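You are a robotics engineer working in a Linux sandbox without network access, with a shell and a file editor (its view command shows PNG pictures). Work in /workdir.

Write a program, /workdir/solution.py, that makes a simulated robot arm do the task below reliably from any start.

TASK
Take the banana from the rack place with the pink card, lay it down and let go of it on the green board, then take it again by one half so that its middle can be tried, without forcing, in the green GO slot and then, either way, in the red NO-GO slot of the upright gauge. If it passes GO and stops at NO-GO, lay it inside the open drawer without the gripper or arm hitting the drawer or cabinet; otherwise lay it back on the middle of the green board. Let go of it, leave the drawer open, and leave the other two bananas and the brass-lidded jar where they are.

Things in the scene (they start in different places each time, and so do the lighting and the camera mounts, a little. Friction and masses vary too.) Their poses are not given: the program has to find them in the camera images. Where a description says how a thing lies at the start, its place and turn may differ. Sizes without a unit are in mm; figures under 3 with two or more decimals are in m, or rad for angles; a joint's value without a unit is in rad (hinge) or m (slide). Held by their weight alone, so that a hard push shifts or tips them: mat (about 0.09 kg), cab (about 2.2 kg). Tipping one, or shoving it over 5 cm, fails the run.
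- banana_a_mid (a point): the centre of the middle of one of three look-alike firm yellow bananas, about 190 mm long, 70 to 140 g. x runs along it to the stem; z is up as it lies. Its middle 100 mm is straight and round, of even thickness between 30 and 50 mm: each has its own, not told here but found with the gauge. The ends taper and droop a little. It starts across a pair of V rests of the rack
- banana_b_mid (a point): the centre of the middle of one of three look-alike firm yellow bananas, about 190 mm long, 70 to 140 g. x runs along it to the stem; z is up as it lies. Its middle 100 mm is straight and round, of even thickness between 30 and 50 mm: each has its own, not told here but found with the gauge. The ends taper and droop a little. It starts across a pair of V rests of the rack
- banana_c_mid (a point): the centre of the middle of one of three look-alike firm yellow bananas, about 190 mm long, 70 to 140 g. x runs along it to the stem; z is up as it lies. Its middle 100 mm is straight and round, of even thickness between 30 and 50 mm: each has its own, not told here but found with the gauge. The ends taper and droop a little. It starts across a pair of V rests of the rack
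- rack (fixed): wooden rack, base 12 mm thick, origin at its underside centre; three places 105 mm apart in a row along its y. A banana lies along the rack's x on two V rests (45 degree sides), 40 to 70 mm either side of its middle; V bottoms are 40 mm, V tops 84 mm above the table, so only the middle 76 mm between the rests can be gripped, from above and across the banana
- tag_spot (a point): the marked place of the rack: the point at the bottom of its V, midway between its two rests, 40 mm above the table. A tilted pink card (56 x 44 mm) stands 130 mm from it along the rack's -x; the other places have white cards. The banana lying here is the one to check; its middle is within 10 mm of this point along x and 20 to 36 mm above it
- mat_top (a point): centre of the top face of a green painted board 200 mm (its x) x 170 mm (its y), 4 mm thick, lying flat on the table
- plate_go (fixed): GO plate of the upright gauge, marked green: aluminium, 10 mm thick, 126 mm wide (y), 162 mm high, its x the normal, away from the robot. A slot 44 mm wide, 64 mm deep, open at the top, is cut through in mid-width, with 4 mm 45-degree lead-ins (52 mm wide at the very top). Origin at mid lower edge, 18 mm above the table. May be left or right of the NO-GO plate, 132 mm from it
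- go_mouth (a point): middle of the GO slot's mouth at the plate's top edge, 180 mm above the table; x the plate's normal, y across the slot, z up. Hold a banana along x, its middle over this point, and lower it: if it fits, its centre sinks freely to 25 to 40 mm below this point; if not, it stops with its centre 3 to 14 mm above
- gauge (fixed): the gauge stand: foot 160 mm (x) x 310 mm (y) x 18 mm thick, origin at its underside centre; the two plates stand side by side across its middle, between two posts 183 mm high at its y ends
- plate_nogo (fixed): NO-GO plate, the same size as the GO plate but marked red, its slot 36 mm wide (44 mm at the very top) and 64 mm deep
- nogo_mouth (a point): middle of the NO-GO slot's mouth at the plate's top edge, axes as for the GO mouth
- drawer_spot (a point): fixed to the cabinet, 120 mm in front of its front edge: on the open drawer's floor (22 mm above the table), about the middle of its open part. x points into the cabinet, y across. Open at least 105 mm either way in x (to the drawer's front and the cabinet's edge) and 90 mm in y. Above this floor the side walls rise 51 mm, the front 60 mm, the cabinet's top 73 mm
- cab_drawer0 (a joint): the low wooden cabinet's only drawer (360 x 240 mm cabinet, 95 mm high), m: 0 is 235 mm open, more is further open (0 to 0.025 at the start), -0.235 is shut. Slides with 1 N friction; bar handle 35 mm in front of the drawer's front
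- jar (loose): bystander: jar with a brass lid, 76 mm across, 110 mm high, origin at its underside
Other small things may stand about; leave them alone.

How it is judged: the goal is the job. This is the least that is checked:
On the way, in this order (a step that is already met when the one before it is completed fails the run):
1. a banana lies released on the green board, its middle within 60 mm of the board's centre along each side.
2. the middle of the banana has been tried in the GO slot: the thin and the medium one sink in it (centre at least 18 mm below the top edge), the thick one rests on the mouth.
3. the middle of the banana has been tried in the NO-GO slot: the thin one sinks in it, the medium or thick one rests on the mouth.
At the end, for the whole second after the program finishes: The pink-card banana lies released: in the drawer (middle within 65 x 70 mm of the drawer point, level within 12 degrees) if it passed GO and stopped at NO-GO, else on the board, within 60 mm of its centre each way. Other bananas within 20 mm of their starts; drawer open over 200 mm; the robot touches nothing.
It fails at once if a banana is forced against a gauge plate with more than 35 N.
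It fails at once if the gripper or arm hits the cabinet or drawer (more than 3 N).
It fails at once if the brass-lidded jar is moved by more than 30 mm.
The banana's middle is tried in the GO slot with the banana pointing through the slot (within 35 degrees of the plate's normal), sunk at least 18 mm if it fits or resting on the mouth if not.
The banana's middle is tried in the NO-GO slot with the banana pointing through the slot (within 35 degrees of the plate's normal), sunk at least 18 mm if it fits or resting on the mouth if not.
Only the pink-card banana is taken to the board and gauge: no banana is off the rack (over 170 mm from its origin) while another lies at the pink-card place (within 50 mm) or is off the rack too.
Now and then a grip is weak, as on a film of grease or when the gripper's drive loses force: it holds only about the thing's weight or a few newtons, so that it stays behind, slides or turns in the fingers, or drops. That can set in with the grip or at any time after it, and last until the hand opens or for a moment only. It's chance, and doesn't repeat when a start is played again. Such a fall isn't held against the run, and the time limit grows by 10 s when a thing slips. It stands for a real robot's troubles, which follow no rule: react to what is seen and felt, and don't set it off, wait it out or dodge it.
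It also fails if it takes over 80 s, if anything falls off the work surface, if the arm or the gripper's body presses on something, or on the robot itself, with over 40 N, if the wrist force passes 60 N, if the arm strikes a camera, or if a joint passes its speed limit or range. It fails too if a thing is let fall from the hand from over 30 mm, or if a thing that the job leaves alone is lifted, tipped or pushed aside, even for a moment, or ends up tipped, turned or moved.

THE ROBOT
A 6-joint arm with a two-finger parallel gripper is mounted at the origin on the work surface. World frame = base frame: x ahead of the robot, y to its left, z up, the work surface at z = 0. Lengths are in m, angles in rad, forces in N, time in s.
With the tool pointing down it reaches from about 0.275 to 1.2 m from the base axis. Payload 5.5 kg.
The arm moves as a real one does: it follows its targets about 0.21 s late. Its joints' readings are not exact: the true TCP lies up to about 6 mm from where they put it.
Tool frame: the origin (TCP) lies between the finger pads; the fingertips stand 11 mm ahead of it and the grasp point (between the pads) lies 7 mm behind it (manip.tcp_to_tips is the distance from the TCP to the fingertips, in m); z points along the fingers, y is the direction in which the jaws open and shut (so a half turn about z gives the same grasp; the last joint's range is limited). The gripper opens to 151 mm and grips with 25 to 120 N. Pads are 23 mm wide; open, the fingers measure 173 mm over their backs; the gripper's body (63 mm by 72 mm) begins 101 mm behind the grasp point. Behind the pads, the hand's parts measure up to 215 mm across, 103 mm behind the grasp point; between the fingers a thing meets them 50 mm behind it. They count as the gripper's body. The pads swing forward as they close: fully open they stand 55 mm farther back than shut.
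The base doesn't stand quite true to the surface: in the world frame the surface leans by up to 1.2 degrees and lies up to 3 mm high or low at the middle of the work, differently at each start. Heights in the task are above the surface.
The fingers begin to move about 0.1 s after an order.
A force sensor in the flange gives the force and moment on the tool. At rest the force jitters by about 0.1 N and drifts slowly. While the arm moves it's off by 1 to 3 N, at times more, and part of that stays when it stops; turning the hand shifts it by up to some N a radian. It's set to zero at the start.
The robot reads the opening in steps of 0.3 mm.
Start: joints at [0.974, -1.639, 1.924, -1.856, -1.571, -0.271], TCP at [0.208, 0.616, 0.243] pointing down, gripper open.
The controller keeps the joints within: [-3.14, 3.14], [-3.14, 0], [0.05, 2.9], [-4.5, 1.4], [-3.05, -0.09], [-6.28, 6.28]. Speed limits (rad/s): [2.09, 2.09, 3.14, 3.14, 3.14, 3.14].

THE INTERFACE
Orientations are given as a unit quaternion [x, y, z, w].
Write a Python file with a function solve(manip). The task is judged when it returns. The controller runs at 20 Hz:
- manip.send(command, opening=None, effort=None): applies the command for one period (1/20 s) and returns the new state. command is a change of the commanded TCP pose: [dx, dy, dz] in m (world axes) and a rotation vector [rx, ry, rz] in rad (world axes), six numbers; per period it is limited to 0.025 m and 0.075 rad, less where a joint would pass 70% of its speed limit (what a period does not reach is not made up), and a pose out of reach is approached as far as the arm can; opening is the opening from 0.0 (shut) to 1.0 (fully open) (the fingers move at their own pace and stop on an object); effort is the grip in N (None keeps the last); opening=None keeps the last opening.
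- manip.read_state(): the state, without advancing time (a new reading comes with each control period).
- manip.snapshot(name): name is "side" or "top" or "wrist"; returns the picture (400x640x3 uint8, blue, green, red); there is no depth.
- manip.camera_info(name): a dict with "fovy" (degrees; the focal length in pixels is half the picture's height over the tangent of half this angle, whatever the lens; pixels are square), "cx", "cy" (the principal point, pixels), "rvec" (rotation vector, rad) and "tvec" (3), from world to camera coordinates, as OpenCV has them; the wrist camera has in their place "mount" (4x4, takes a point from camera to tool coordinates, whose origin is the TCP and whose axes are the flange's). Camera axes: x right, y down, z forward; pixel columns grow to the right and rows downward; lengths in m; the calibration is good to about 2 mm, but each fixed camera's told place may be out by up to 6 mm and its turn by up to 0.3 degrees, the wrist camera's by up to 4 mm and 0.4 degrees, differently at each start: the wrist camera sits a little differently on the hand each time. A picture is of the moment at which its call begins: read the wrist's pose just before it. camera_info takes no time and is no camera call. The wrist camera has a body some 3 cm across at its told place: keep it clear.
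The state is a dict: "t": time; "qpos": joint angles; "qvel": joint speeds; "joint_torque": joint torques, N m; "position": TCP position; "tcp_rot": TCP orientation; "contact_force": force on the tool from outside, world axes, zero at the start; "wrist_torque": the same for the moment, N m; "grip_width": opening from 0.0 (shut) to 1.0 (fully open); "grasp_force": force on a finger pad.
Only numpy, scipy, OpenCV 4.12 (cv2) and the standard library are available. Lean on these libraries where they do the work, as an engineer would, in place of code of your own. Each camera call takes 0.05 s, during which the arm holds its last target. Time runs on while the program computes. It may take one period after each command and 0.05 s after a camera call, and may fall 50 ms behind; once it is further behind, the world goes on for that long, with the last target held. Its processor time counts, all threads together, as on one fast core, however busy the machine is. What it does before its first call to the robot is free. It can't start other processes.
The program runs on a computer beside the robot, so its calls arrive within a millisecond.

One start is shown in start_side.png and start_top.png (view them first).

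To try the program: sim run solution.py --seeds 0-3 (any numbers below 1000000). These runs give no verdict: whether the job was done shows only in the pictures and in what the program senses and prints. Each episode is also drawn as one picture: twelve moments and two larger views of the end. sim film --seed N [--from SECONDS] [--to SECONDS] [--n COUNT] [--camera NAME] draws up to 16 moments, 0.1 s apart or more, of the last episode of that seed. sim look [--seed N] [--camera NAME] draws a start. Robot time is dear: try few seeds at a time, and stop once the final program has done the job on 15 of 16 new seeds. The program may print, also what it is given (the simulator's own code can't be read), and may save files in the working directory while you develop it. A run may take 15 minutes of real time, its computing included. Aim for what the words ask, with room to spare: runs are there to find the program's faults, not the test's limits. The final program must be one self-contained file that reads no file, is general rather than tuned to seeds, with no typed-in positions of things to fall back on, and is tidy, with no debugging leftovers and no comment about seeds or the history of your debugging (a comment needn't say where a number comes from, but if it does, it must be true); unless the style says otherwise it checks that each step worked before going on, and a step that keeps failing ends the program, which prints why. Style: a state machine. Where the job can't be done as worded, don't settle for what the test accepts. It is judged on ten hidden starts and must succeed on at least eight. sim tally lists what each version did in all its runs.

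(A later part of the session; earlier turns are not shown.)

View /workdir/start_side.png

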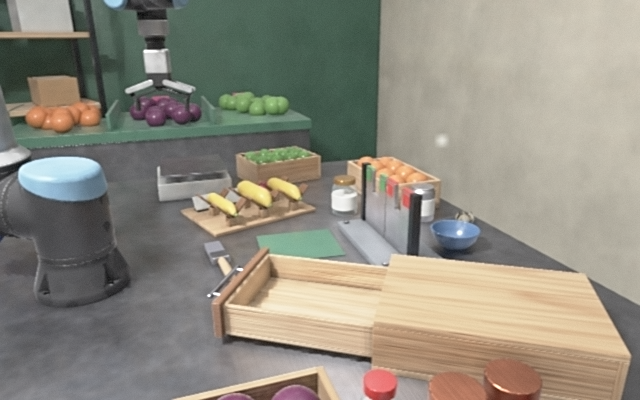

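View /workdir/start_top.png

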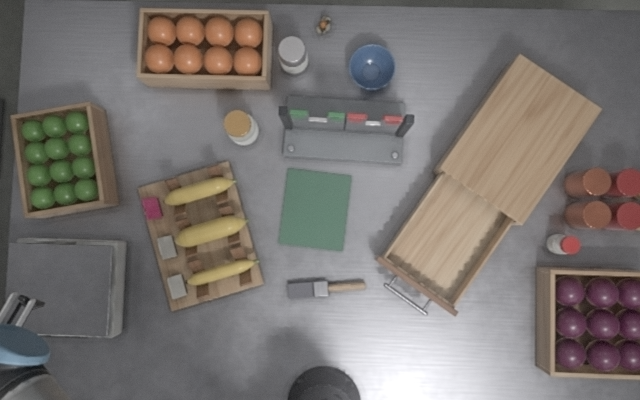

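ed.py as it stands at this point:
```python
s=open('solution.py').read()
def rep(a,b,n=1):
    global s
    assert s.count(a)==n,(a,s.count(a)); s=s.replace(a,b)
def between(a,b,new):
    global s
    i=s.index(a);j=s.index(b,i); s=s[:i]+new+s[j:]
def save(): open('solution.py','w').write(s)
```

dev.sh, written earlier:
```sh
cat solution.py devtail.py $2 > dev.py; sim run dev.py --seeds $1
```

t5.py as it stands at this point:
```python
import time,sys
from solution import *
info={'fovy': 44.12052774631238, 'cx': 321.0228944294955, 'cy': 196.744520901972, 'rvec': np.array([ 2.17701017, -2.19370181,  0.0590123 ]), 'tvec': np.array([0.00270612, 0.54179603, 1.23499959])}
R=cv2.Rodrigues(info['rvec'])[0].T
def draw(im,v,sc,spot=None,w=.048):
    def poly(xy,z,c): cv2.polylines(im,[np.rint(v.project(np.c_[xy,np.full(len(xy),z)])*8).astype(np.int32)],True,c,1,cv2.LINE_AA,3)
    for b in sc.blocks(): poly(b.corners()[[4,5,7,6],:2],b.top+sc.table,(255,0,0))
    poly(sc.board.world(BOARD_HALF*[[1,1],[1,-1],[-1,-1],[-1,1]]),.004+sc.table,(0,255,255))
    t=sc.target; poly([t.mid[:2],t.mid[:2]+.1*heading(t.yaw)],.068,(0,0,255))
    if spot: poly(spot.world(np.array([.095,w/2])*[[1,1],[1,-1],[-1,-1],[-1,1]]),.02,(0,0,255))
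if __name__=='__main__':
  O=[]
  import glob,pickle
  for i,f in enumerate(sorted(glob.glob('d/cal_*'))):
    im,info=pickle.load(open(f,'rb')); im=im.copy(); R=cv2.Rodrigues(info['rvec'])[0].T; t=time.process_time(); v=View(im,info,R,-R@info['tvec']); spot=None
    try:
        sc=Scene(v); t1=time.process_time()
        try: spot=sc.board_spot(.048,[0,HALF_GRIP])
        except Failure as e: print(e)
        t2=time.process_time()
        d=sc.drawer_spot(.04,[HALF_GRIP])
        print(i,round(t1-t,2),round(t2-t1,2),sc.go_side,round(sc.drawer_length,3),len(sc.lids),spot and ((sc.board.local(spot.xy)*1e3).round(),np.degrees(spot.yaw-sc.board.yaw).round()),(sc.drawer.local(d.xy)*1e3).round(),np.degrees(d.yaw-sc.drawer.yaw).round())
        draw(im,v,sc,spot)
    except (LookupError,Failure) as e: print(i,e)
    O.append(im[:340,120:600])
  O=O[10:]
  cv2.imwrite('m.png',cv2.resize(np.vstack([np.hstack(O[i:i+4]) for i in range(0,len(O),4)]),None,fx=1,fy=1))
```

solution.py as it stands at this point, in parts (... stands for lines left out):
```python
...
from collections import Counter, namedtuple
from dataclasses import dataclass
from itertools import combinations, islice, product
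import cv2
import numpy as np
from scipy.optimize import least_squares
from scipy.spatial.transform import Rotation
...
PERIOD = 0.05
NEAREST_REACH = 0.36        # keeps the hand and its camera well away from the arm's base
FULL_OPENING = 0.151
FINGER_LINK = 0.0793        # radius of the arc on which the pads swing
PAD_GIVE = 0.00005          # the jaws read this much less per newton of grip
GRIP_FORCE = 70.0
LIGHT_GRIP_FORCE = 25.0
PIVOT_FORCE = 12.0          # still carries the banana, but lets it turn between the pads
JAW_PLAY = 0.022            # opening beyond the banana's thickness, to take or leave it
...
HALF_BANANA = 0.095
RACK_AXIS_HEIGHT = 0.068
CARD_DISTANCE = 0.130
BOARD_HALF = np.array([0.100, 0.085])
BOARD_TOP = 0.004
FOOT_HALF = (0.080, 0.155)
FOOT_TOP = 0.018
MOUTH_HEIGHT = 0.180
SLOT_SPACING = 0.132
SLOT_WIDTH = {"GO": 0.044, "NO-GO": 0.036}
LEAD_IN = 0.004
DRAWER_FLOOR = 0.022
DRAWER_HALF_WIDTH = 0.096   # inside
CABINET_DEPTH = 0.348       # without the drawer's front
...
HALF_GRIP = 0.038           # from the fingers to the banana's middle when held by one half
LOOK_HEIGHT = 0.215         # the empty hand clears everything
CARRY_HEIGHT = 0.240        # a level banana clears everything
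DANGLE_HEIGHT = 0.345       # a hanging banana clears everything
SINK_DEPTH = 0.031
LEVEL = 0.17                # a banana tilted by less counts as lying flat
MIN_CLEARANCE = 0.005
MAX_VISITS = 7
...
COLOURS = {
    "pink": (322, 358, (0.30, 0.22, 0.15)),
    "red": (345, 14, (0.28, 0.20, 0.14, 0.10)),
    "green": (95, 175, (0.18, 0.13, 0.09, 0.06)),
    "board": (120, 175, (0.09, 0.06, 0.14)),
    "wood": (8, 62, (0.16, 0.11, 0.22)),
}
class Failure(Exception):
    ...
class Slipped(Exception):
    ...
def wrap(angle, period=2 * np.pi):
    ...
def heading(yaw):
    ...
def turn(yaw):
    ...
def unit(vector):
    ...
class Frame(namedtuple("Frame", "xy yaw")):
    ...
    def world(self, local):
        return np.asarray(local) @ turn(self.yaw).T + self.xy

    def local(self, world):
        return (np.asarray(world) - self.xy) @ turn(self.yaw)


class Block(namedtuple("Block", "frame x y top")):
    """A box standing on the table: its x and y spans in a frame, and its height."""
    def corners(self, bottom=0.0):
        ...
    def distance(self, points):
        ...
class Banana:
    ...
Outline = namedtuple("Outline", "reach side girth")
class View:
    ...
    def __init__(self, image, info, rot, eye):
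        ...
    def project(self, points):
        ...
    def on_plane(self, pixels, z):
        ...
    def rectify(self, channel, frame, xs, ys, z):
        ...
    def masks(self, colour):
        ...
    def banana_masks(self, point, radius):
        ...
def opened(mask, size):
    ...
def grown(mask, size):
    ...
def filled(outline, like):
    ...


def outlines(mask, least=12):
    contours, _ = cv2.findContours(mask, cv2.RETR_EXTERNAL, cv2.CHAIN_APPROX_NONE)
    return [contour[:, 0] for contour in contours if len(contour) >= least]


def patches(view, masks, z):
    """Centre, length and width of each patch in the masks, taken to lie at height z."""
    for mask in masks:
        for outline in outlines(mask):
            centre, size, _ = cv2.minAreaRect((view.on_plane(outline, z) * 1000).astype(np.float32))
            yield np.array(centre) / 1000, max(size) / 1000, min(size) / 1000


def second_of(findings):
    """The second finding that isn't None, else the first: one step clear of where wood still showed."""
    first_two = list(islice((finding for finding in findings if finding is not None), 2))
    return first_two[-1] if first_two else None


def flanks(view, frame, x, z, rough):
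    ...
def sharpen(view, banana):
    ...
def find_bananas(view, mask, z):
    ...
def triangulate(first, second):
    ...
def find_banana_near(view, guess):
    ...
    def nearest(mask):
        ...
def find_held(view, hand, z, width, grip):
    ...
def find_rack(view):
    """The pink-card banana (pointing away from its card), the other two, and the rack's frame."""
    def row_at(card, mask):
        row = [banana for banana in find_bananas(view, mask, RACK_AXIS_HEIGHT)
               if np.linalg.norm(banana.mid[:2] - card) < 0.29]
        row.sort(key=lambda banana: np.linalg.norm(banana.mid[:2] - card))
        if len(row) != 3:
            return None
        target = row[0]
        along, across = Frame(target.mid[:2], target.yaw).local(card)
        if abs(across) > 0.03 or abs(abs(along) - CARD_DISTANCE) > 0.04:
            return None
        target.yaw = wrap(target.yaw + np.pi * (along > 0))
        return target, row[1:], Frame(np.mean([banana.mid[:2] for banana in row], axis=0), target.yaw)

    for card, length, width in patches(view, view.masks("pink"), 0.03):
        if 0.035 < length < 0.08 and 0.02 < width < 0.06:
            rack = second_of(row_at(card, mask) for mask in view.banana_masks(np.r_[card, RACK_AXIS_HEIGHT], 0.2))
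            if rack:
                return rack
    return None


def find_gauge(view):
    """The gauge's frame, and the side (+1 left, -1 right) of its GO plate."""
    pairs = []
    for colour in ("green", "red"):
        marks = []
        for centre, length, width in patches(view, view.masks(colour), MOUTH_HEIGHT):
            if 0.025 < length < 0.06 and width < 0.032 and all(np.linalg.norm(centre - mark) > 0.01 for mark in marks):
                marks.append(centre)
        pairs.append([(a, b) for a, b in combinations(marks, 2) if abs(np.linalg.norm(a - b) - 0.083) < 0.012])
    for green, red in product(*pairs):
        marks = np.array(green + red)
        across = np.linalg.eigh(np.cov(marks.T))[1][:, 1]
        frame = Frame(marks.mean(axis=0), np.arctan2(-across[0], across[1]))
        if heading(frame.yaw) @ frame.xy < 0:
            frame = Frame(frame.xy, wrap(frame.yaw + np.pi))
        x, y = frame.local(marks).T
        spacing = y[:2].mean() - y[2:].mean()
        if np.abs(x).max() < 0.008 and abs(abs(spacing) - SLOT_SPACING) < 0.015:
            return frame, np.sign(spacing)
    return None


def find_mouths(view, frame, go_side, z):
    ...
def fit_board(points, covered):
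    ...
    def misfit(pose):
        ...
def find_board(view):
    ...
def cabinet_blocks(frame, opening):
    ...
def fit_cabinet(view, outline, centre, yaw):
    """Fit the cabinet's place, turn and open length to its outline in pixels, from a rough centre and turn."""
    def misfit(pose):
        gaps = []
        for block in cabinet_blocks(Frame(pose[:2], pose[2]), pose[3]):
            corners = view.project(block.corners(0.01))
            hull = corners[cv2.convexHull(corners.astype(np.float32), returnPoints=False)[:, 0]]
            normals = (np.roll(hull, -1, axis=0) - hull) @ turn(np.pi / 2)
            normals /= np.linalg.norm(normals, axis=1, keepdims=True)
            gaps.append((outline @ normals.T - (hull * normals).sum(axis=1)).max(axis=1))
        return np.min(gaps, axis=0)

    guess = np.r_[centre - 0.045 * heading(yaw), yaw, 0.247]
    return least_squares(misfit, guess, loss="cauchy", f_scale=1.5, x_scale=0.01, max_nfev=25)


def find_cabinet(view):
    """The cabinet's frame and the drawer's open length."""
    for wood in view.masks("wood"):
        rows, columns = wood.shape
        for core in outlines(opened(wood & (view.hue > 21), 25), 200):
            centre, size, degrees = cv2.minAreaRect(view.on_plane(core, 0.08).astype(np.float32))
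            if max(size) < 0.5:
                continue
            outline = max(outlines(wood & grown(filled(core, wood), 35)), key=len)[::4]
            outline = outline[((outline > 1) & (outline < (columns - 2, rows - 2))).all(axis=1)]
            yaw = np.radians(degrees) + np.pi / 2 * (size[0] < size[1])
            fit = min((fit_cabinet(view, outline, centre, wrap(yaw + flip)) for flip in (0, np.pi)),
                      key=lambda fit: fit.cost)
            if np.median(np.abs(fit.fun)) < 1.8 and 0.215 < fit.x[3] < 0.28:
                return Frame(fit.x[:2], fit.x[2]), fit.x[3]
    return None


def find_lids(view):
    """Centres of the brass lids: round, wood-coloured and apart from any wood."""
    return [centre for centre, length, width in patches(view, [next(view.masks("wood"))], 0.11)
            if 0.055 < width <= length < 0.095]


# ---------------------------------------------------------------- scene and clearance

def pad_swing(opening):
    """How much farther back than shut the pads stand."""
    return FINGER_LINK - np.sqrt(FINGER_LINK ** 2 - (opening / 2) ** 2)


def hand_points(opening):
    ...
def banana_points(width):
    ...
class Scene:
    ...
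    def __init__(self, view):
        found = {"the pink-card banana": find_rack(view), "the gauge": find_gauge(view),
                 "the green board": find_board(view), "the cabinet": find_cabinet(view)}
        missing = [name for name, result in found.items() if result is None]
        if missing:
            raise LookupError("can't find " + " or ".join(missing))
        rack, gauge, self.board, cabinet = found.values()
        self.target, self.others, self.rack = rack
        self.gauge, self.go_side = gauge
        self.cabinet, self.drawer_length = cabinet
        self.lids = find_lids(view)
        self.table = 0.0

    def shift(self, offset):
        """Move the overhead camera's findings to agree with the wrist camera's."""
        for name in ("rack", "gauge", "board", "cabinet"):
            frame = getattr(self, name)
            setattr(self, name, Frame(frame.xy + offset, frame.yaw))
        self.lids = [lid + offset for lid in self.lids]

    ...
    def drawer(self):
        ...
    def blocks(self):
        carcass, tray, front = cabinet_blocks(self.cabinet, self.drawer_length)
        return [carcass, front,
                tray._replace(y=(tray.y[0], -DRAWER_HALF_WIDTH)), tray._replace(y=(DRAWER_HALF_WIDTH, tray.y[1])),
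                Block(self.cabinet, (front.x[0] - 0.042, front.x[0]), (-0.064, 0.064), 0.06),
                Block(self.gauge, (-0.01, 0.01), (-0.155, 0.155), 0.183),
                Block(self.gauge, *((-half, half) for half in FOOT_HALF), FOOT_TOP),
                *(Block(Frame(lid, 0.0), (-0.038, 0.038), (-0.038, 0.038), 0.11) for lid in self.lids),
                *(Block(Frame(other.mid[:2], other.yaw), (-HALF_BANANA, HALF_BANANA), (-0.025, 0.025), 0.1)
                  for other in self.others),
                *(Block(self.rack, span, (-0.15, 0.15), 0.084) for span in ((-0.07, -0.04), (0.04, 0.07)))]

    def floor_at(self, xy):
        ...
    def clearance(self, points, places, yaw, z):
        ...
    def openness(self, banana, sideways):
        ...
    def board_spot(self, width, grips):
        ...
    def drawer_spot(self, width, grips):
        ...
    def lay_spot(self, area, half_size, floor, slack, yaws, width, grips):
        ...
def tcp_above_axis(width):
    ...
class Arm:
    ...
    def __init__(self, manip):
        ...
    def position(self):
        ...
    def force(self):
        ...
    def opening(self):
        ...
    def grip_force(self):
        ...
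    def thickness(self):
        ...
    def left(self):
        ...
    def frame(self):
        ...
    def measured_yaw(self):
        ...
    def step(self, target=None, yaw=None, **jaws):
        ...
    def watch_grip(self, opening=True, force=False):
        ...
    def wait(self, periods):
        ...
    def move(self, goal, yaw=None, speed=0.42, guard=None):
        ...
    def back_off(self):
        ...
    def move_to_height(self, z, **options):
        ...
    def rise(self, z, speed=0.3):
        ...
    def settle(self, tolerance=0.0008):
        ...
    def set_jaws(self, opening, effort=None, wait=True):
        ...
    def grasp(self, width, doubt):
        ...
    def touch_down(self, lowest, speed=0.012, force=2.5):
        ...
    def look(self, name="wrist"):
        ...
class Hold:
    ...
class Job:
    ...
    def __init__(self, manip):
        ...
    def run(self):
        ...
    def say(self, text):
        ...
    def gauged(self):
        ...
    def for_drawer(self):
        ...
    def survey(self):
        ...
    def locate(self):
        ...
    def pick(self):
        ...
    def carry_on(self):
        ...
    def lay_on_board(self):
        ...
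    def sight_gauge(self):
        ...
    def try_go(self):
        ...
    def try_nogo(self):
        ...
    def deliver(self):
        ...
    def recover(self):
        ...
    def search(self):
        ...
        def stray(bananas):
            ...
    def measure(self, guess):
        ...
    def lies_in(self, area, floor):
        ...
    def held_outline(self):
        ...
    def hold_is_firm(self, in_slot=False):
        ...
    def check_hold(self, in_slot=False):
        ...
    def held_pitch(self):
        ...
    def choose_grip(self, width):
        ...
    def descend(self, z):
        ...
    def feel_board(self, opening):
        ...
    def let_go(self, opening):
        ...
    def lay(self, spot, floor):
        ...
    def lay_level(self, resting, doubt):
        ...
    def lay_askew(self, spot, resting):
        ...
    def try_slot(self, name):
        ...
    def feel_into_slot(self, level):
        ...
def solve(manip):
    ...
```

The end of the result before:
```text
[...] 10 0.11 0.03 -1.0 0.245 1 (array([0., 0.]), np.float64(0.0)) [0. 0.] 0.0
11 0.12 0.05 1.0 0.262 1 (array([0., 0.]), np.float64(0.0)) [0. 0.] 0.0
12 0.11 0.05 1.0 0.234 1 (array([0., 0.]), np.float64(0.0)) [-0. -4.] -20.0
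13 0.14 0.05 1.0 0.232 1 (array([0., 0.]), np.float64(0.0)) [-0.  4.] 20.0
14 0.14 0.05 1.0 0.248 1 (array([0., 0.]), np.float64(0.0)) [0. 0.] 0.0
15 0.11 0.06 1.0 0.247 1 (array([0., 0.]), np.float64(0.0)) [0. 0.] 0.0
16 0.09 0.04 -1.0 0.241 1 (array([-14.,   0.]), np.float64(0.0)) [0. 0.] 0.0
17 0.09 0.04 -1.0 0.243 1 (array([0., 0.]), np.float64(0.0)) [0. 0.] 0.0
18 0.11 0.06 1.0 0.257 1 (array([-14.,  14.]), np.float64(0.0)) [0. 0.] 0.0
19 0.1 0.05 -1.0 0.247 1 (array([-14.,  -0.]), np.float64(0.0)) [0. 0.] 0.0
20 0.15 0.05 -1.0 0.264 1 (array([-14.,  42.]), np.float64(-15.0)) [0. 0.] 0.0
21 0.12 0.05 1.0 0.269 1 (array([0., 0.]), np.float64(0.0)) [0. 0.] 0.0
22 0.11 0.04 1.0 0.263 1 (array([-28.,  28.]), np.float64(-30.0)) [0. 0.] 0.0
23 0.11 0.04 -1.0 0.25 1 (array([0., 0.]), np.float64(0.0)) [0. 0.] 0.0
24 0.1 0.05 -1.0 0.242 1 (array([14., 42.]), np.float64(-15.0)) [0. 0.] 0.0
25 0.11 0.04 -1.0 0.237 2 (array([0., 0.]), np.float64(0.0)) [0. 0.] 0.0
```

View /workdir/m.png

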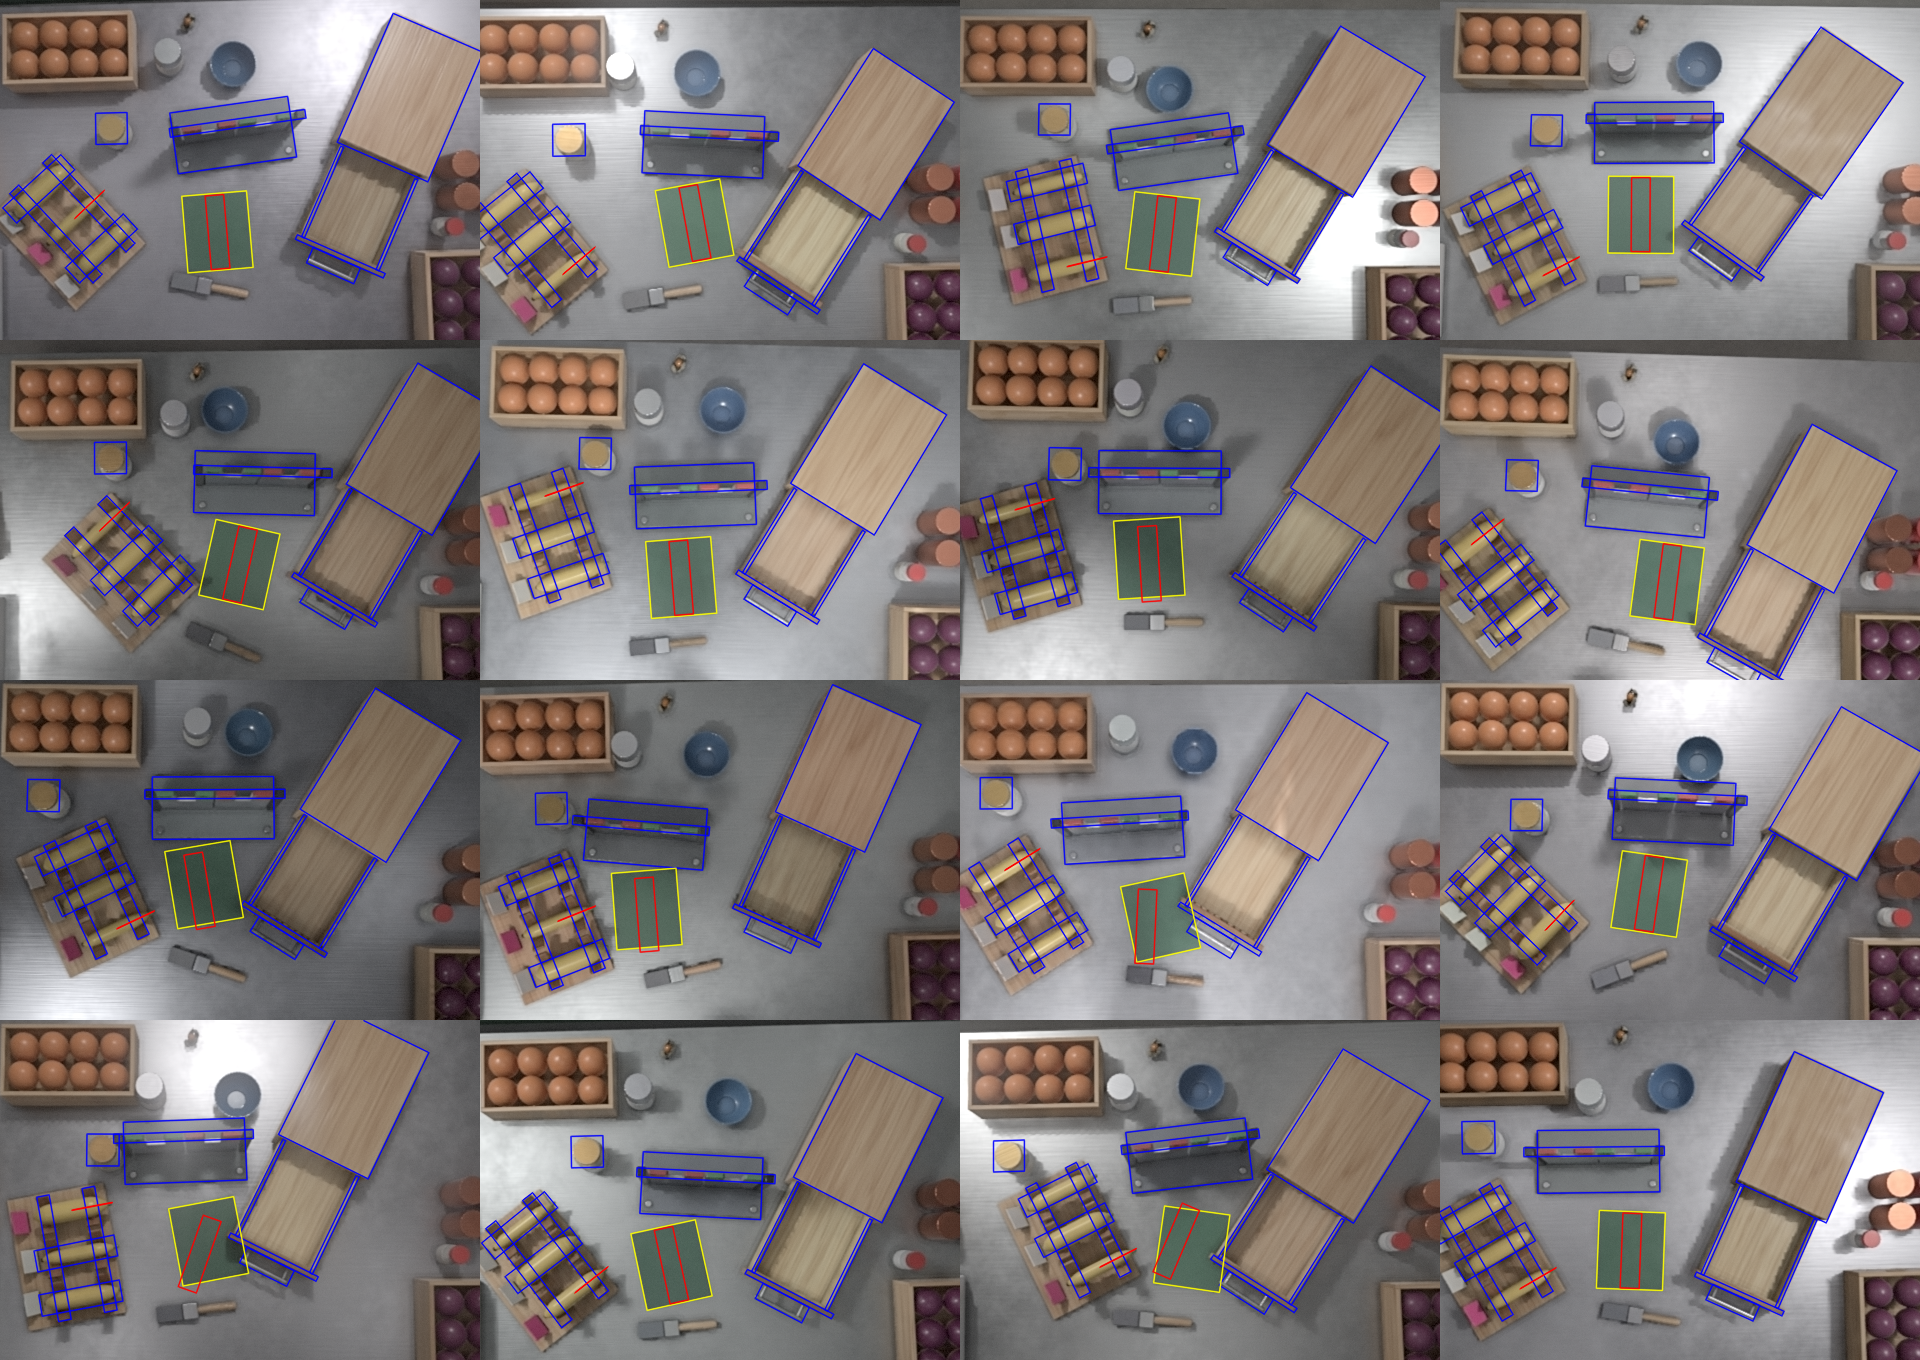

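```bash
cd /workdir; python3 - <<'E'
from ed import *
rep('''    return least_squares(misfit, guess, loss="cauchy", f_scale=1.5, x_scale=0.01, max_nfev=25)''','''    rough = least_squares(misfit, guess, loss="soft_l1", f_scale=3.0, x_scale=0.01, max_nfev=15)
    return least_squares(misfit, rough.x, loss="cauchy", f_scale=2.0, x_scale=0.01, max_nfev=15)''')
between("def find_lids","# ---------------------------------------------------------------- scene",'''def find_bystanders(view):
    """Blocks around the small wood-coloured things: a round one is a jar's lid, a slim one a tool's handle."""
    wood = [next(view.masks("wood"))]
    jars = [Block(frame, (-0.038, 0.038), (-0.038, 0.038), 0.11)
            for frame, length, width in patches(view, wood, 0.11) if 0.055 < width <= length < 0.095]
    tools = [Block(frame, (-0.16, 0.16), (-0.022, 0.022), 0.025)
             for frame, length, width in patches(view, wood, 0.01) if 0.06 < length < 0.14 and width < 0.04]
    return jars + tools


''')
between("def patches(","def second_of",'''def patches(view, masks, z):
    """Frame (x along it), length and width of each patch in the masks, taken to lie at height z."""
    for mask in masks:
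        for outline in outlines(mask):
            yield bounding_box(view.on_plane(outline, z))


''')
rep('''def patches(''','''def bounding_box(points):
    centre, size, degrees = cv2.minAreaRect((points * 1000).astype(np.float32))
    yaw = np.radians(degrees) + np.pi / 2 * (size[0] < size[1])
    return Frame(np.array(centre) / 1000, yaw), max(size) / 1000, min(size) / 1000


def patches(''')
rep('''    for card, length, width in patches(view, view.masks("pink")''','''    for (card, _), length, width in patches(view, view.masks("pink")''')
rep("for centre, length, width in patches(view, view.masks(colour)","for (centre, _), length, width in patches(view, view.masks(colour)")
rep('''            centre, size, degrees = cv2.minAreaRect(view.on_plane(core, 0.08).astype(np.float32))
            if max(size) < 0.5:''','''            (centre, yaw), length, _ = bounding_box(view.on_plane(core, 0.08))
            if length < 0.5:''')
rep("            yaw = np.radians(degrees) + np.pi / 2 * (size[0] < size[1])\n            fit","            fit")
rep("self.lids = find_lids(view)","self.bystanders = find_bystanders(view)")
rep("        self.lids = [lid + offset for lid in self.lids]\n","        self.bystanders = [block._replace(frame=block.frame.shifted(offset)) for block in self.bystanders]\n")
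rep('''            frame = getattr(self, name)
            setattr(self, name, Frame(frame.xy + offset, frame.yaw))
''','''            setattr(self, name, getattr(self, name).shifted(offset))
''')
rep('''@ turn(self.yaw)

''','''@ turn(self.yaw)

    def shifted(self, offset):
        return Frame(self.xy + offset, self.yaw)

''')
rep("*(Block(Frame(lid, 0.0), (-0.038, 0.038), (-0.038, 0.038), 0.11) for lid in self.lids),","*self.bystanders,")
save()
E
sed -i 's/len(sc.lids)/len(sc.bystanders)/' t5.py; python3 t5.py | cut -d' ' -f1,2,5,6 | tr '\n' ';'
python3 -c "
from t5 import *
import glob,pickle
O=[]
F=sorted(glob.glob('d/cal_*'))
for i in (1,2,4,11,12,13,20,21,22):
    im,info=pickle.load(open(F[i],'rb')); R=cv2.Rodrigues(info['rvec'])[0].T; v=View(im,info,R,-R@info['tvec']); sc=Scene(v); sp=sc.board_spot(.04,[0,.038])
    big=cv2.resize(im,None,fx=2,fy=2,interpolation=cv2.INTER_CUBIC); v.lens[:2]*=2; v.lens[:2,2]+=.5; draw(big,v,sc,sp); O.append(big[:660,540:1180])
cv2.imwrite('m.png',np.vstack([np.hstack(O[i:i+3]) for i in (0,3,6)]))"
```

View /workdir/m.png

```text
0 0.14 0.241 2;1 0.12 0.252 2;2 0.16 0.235 2;3 0.13 0.236 2;4 0.13 0.252 2;5 0.1 0.24 3;6 0.13 0.241 3;there is to lay;7 0.12 0.25 2;8 0.13 0.252 2;9 0.12 0.249 2;10 0.19 0.251 2;11 0.14 0.249 2;12 0.1 0.234 3;13 0.14 0.233 2;14 0.13 0.248 2;15 0.13 0.247 2;16 0.12 0.241 2;17 0.15 0.243 2;18 0.15 0.257 2;19 0.14 0.247 2;20 0.13 0.251 2;21 0.15 0.255 2;22 0.16 0.263 2;23 0.15 0.25 2;24 0.13 0.242 2;25 0.13 0.237 3;
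```

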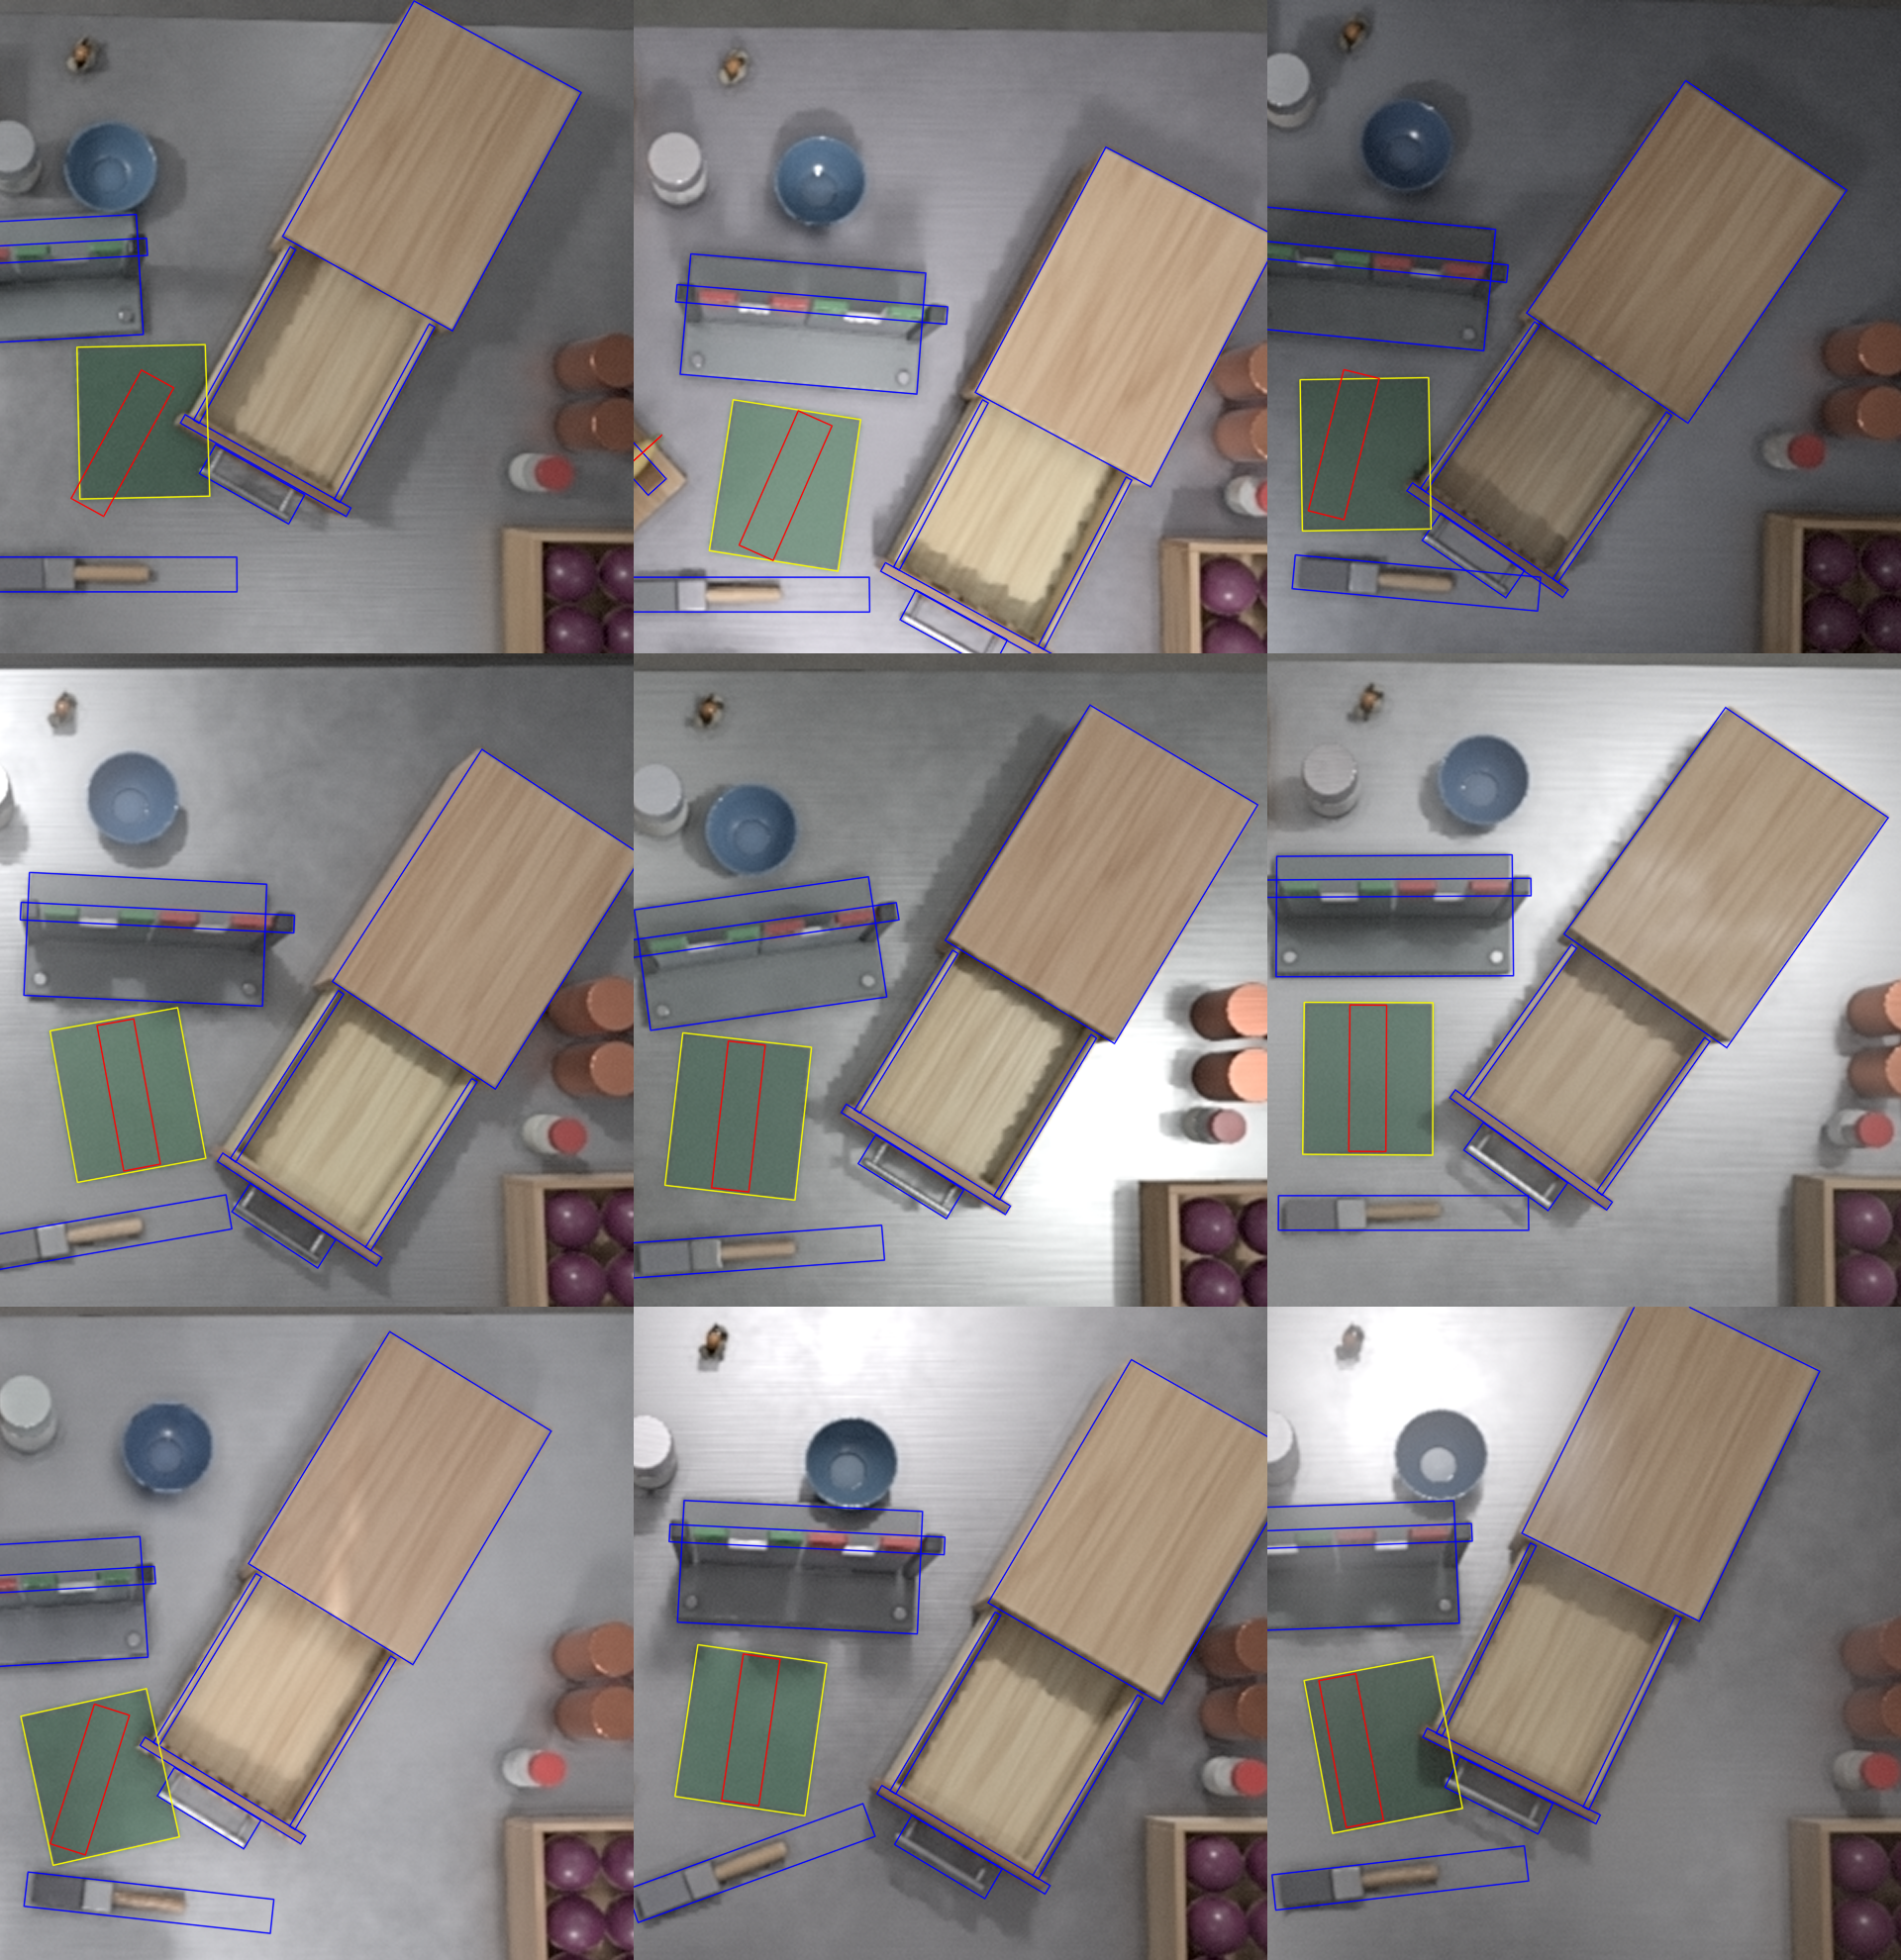

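```bash
cd /workdir; sed -i 's/(-0.022, 0.022), 0.025)/(-0.022, 0.022), 0.02)/' solution.py; sh dev.sh 62,33,15,49 > o.txt; grep -v held_out o.txt | cut -c1-160; grep -E "^seed|held_out" o.txt | awk '/^seed/{printf "\n%s: ",$2} /held/{printf "%s ",$4}'
```

```text
seed 62: ran (47.07 s, 0.17 s of it while the program computed)
  peaks (forces smoothed over 0.04 s; joint_speed as a share of its limit): {'wrist_N': 18.64, 'joint_speed': 0.51}
  printed:
      0.0 s  survey
      0.2 s  locate
      3.8 s      measure [556.8 393.6 66.1] d=[13.6 10.1 -1.9] w,l=[39.9 178.0] yaw,pitch=[-58.8  -1.2] table=[0.0]
      3.8 s  pick
      9.8 s  carry_on
     10.6 s  lay_on_board
     16.6 s  locate
     18.1 s      measure [429.4 21.7 20.2] d=[-1.1 -1.7 -8.0] w,l=[40.1 183.6] yaw,pitch=[-18.2  -1.5] table=[4.2]
     18.1 s  pick
     24.7 s  carry_on
     25.6 s  sight_gauge
     27.0 s  try_go
     31.7 s      feel_into_slot [625.9 27.3 147.4] table [2.2] mouths ['[663.9 29.5 183.4]', '[656.3 161.3 183.4]']
     32.5 s  GO: sinks, centre -31 mm from the top edge
     32.5 s  try_nogo
     37.9 s      feel_into_slot [618.4 160.3 182.0] table [2.2] mouths ['[663.9 29.5 183.4]', '[656.3 161.3 183.4]']
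     38.4 s  NO-GO: stops, centre +3 mm from the top edge
     38.4 s  deliver
     44.4 s  locate
     45.7 s      measure [528.0 -215.9 48.8] d=[1.3 -1.3 4.5] w,l=[39.3 189.3] yaw,pitch=[-31.7  -1.8] table=[2.2]
     45.7 s  done: the banana lies in the drawer
    d/run_226650376.pk
seed 33: ran (46.29 s, 0.14 s of it while the program computed)
  peaks (forces smoothed over 0.04 s; joint_speed as a share of its limit): {'wrist_N': 18.79, 'joint_speed': 0.52}
  printed:
      0.0 s  survey
      0.2 s  locate
      3.9 s      measure [583.0 377.6 58.3] d=[8.6 0.5 -9.7] w,l=[31.9 183.7] yaw,pitch=[-72.1   1.5] table=[0.0]
      3.9 s  pick
     10.1 s  carry_on
     10.9 s  lay_on_board
     17.4 s  locate
     18.9 s      measure [456.7 48.3 15.2] d=[-0.3 -1.2 -4.6] w,l=[32.0 185.3] yaw,pitch=[4.8 0. ] table=[-0.2]
     18.9 s  pick
     25.1 s  carry_on
     26.0 s  sight_gauge
     27.2 s  try_go
     31.7 s      feel_into_slot [628.1 -40.7 147.1] table [2.5] mouths ['[666.2 -40.4 177.6]', '[664.9 91.6 177.6]']
     32.5 s  GO: sinks, centre -31 mm from the top edge
     32.5 s  try_nogo
     37.1 s      feel_into_slot [626.8 91.2 147.1] table [2.5] mouths ['[666.2 -40.4 177.6]', '[664.9 91.6 177.6]']
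     37.9 s  NO-GO: sinks, centre -31 mm from the top edge
     37.9 s  deliver
     37.9 s  lay_on_board
     43.5 s  locate
     44.9 s      measure [459.2 47.3 14.5] d=[1.3 -1.3 -7.8] w,l=[32.0 185.8] yaw,pitch=[4.9 0.5] table=[2.5]
     44.9 s  done: the banana lies on the board
    d/run_226664226.pk
seed 15: ran (44.77 s, 0.12 s of it while the program computed)
  peaks (forces smoothed over 0.04 s; joint_speed as a share of its limit): {'wrist_N': 17.9, 'joint_speed': 0.52}
  printed:
      0.0 s  survey
      0.2 s  locate
      3.8 s      measure [335.6 266.9 70.5] d=[8.9 3.8 2.5] w,l=[39.6 171.0] yaw,pitch=[-61.5   0.7] table=[0.0]
      3.8 s  pick
      9.5 s  carry_on
     10.3 s  lay_on_board
     17.1 s  locate
     18.7 s      measure [489.4 29.5 19.8] d=[-2.0 -0.5 -3.9] w,l=[40.1 177.6] yaw,pitch=[ 0.8 -1.3] table=[-0.5]
     18.7 s  pick
     25.1 s  carry_on
     26.0 s  sight_gauge
     27.3 s  try_go
     31.9 s      feel_into_slot [668.1 55.9 143.5] table [-0.7] mouths ['[706.2 57.1 178.6]', '[707.7 -74.9 178.6]']
     32.7 s  GO: sinks, centre -31 mm from the top edge
     32.7 s  try_nogo
     36.2 s      feel_into_slot [669.8 -76.0 186.9] table [-0.7] mouths ['[706.2 57.1 178.6]', '[707.7 -74.9 178.6]']
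     36.7 s  NO-GO: stops, centre +12 mm from the top edge
     36.7 s  deliver
     42.1 s  locate
     43.4 s      measure [505.3 -249.6 30.4] d=[0.8 -0.6 -10.9] w,l=[37.7 191.8] yaw,pitch=[-55.4   0.8] table=[-0.7]
     43.4 s  done: the banana lies in the drawer
    d/run_226659786.pk
seed 49: ran (46.31 s, 0.11 s of it while the program computed)
  peaks (forces smoothed over 0.04 s; joint_speed as a share of its limit): {'wrist_N': 23.86, 'joint_speed': 0.47}
  printed:
      0.0 s  survey
      0.2 s  locate
      3.9 s      measure [424.0 166.7 65.2] d=[5.1 -3.7 -2.8] w,l=[31.5 180.2] yaw,pitch=[-63.6   1. ] table=[0.0]
      3.9 s  pick
      9.5 s  carry_on
     10.3 s  lay_on_board
     17.0 s  locate
     18.6 s      measure [469.8 -19.7 16.1] d=[-1.0 -0.5 -3.9] w,l=[32.0 185.4] yaw,pitch=[-8.9 -1.5] table=[0.1]
     18.6 s  pick
     24.7 s  carry_on
     25.6 s  sight_gauge
     26.9 s  try_go
     31.4 s      feel_into_slot [677.8 -122.6 147.3] table [2.7] mouths ['[715.7 -118.5 177.9]', '[701.3 12.7 177.9]']
     32.2 s  GO: sinks, centre -31 mm from the top edge
     32.2 s  try_nogo
     36.8 s      feel_into_slot [663.4 8.6 147.3] table [2.7] mouths ['[715.7 -118.5 177.9]', '[701.3 12.7 177.9]']
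     37.6 s  NO-GO: sinks, centre -31 mm from the top edge
     37.6 s  deliver
     37.6 s  lay_on_board
     43.6 s  locate
     45.0 s      measure [468.0 -59.3 15.6] d=[1.5 -1.5 -6.9] w,l=[32.0 187.8] yaw,pitch=[-54.4  -0.2] table=[2.7]
     45.0 s  done: the banana lies on the board
    d/run_226664132.pk
seed 15 drawn, picture: /workdir/pics/film_49_15.png
seed 33 drawn, picture: /workdir/pics/film_49_33.png
seed 49 drawn, picture: /workdir/pics/film_49_49.png
seed 62 drawn, picture: /workdir/pics/film_49_62.png
4 run

62:: [92.9 [92.9 [92.9 [92.9 [130.7 [130.7 [130.7 [130.7 [130.7 [130.7 [130.7 [130.7 [130.7 [130.7 [130.7 [130.7 [132.1 [132.1 
33:: [93.6 [93.6 [93.6 [93.6 [130.0 [130.0 [130.0 [129.3 [129.3 [129.3 [129.3 [129.3 [130.0 [130.0 [130.0 [130.0 [130.0 [130.0 [130.0 
15:: [88.7 [88.7 [88.0 [88.0 [126.5 [126.5 [127.2 [125.8 [126.5 [126.5 [126.5 [125.8 [126.5 [126.5 [127.2 [127.9 [128.6 
49:: [92.9 [92.9 [93.6 [93.6 [130.7 [130.7 [130.7 [130.7 [130.7 [130.7 [130.7 [130.7 [131.4 [131.4 [131.4 [131.4 [131.4 [132.1 [132.1 
15: 
33: 
49: 
62:
```

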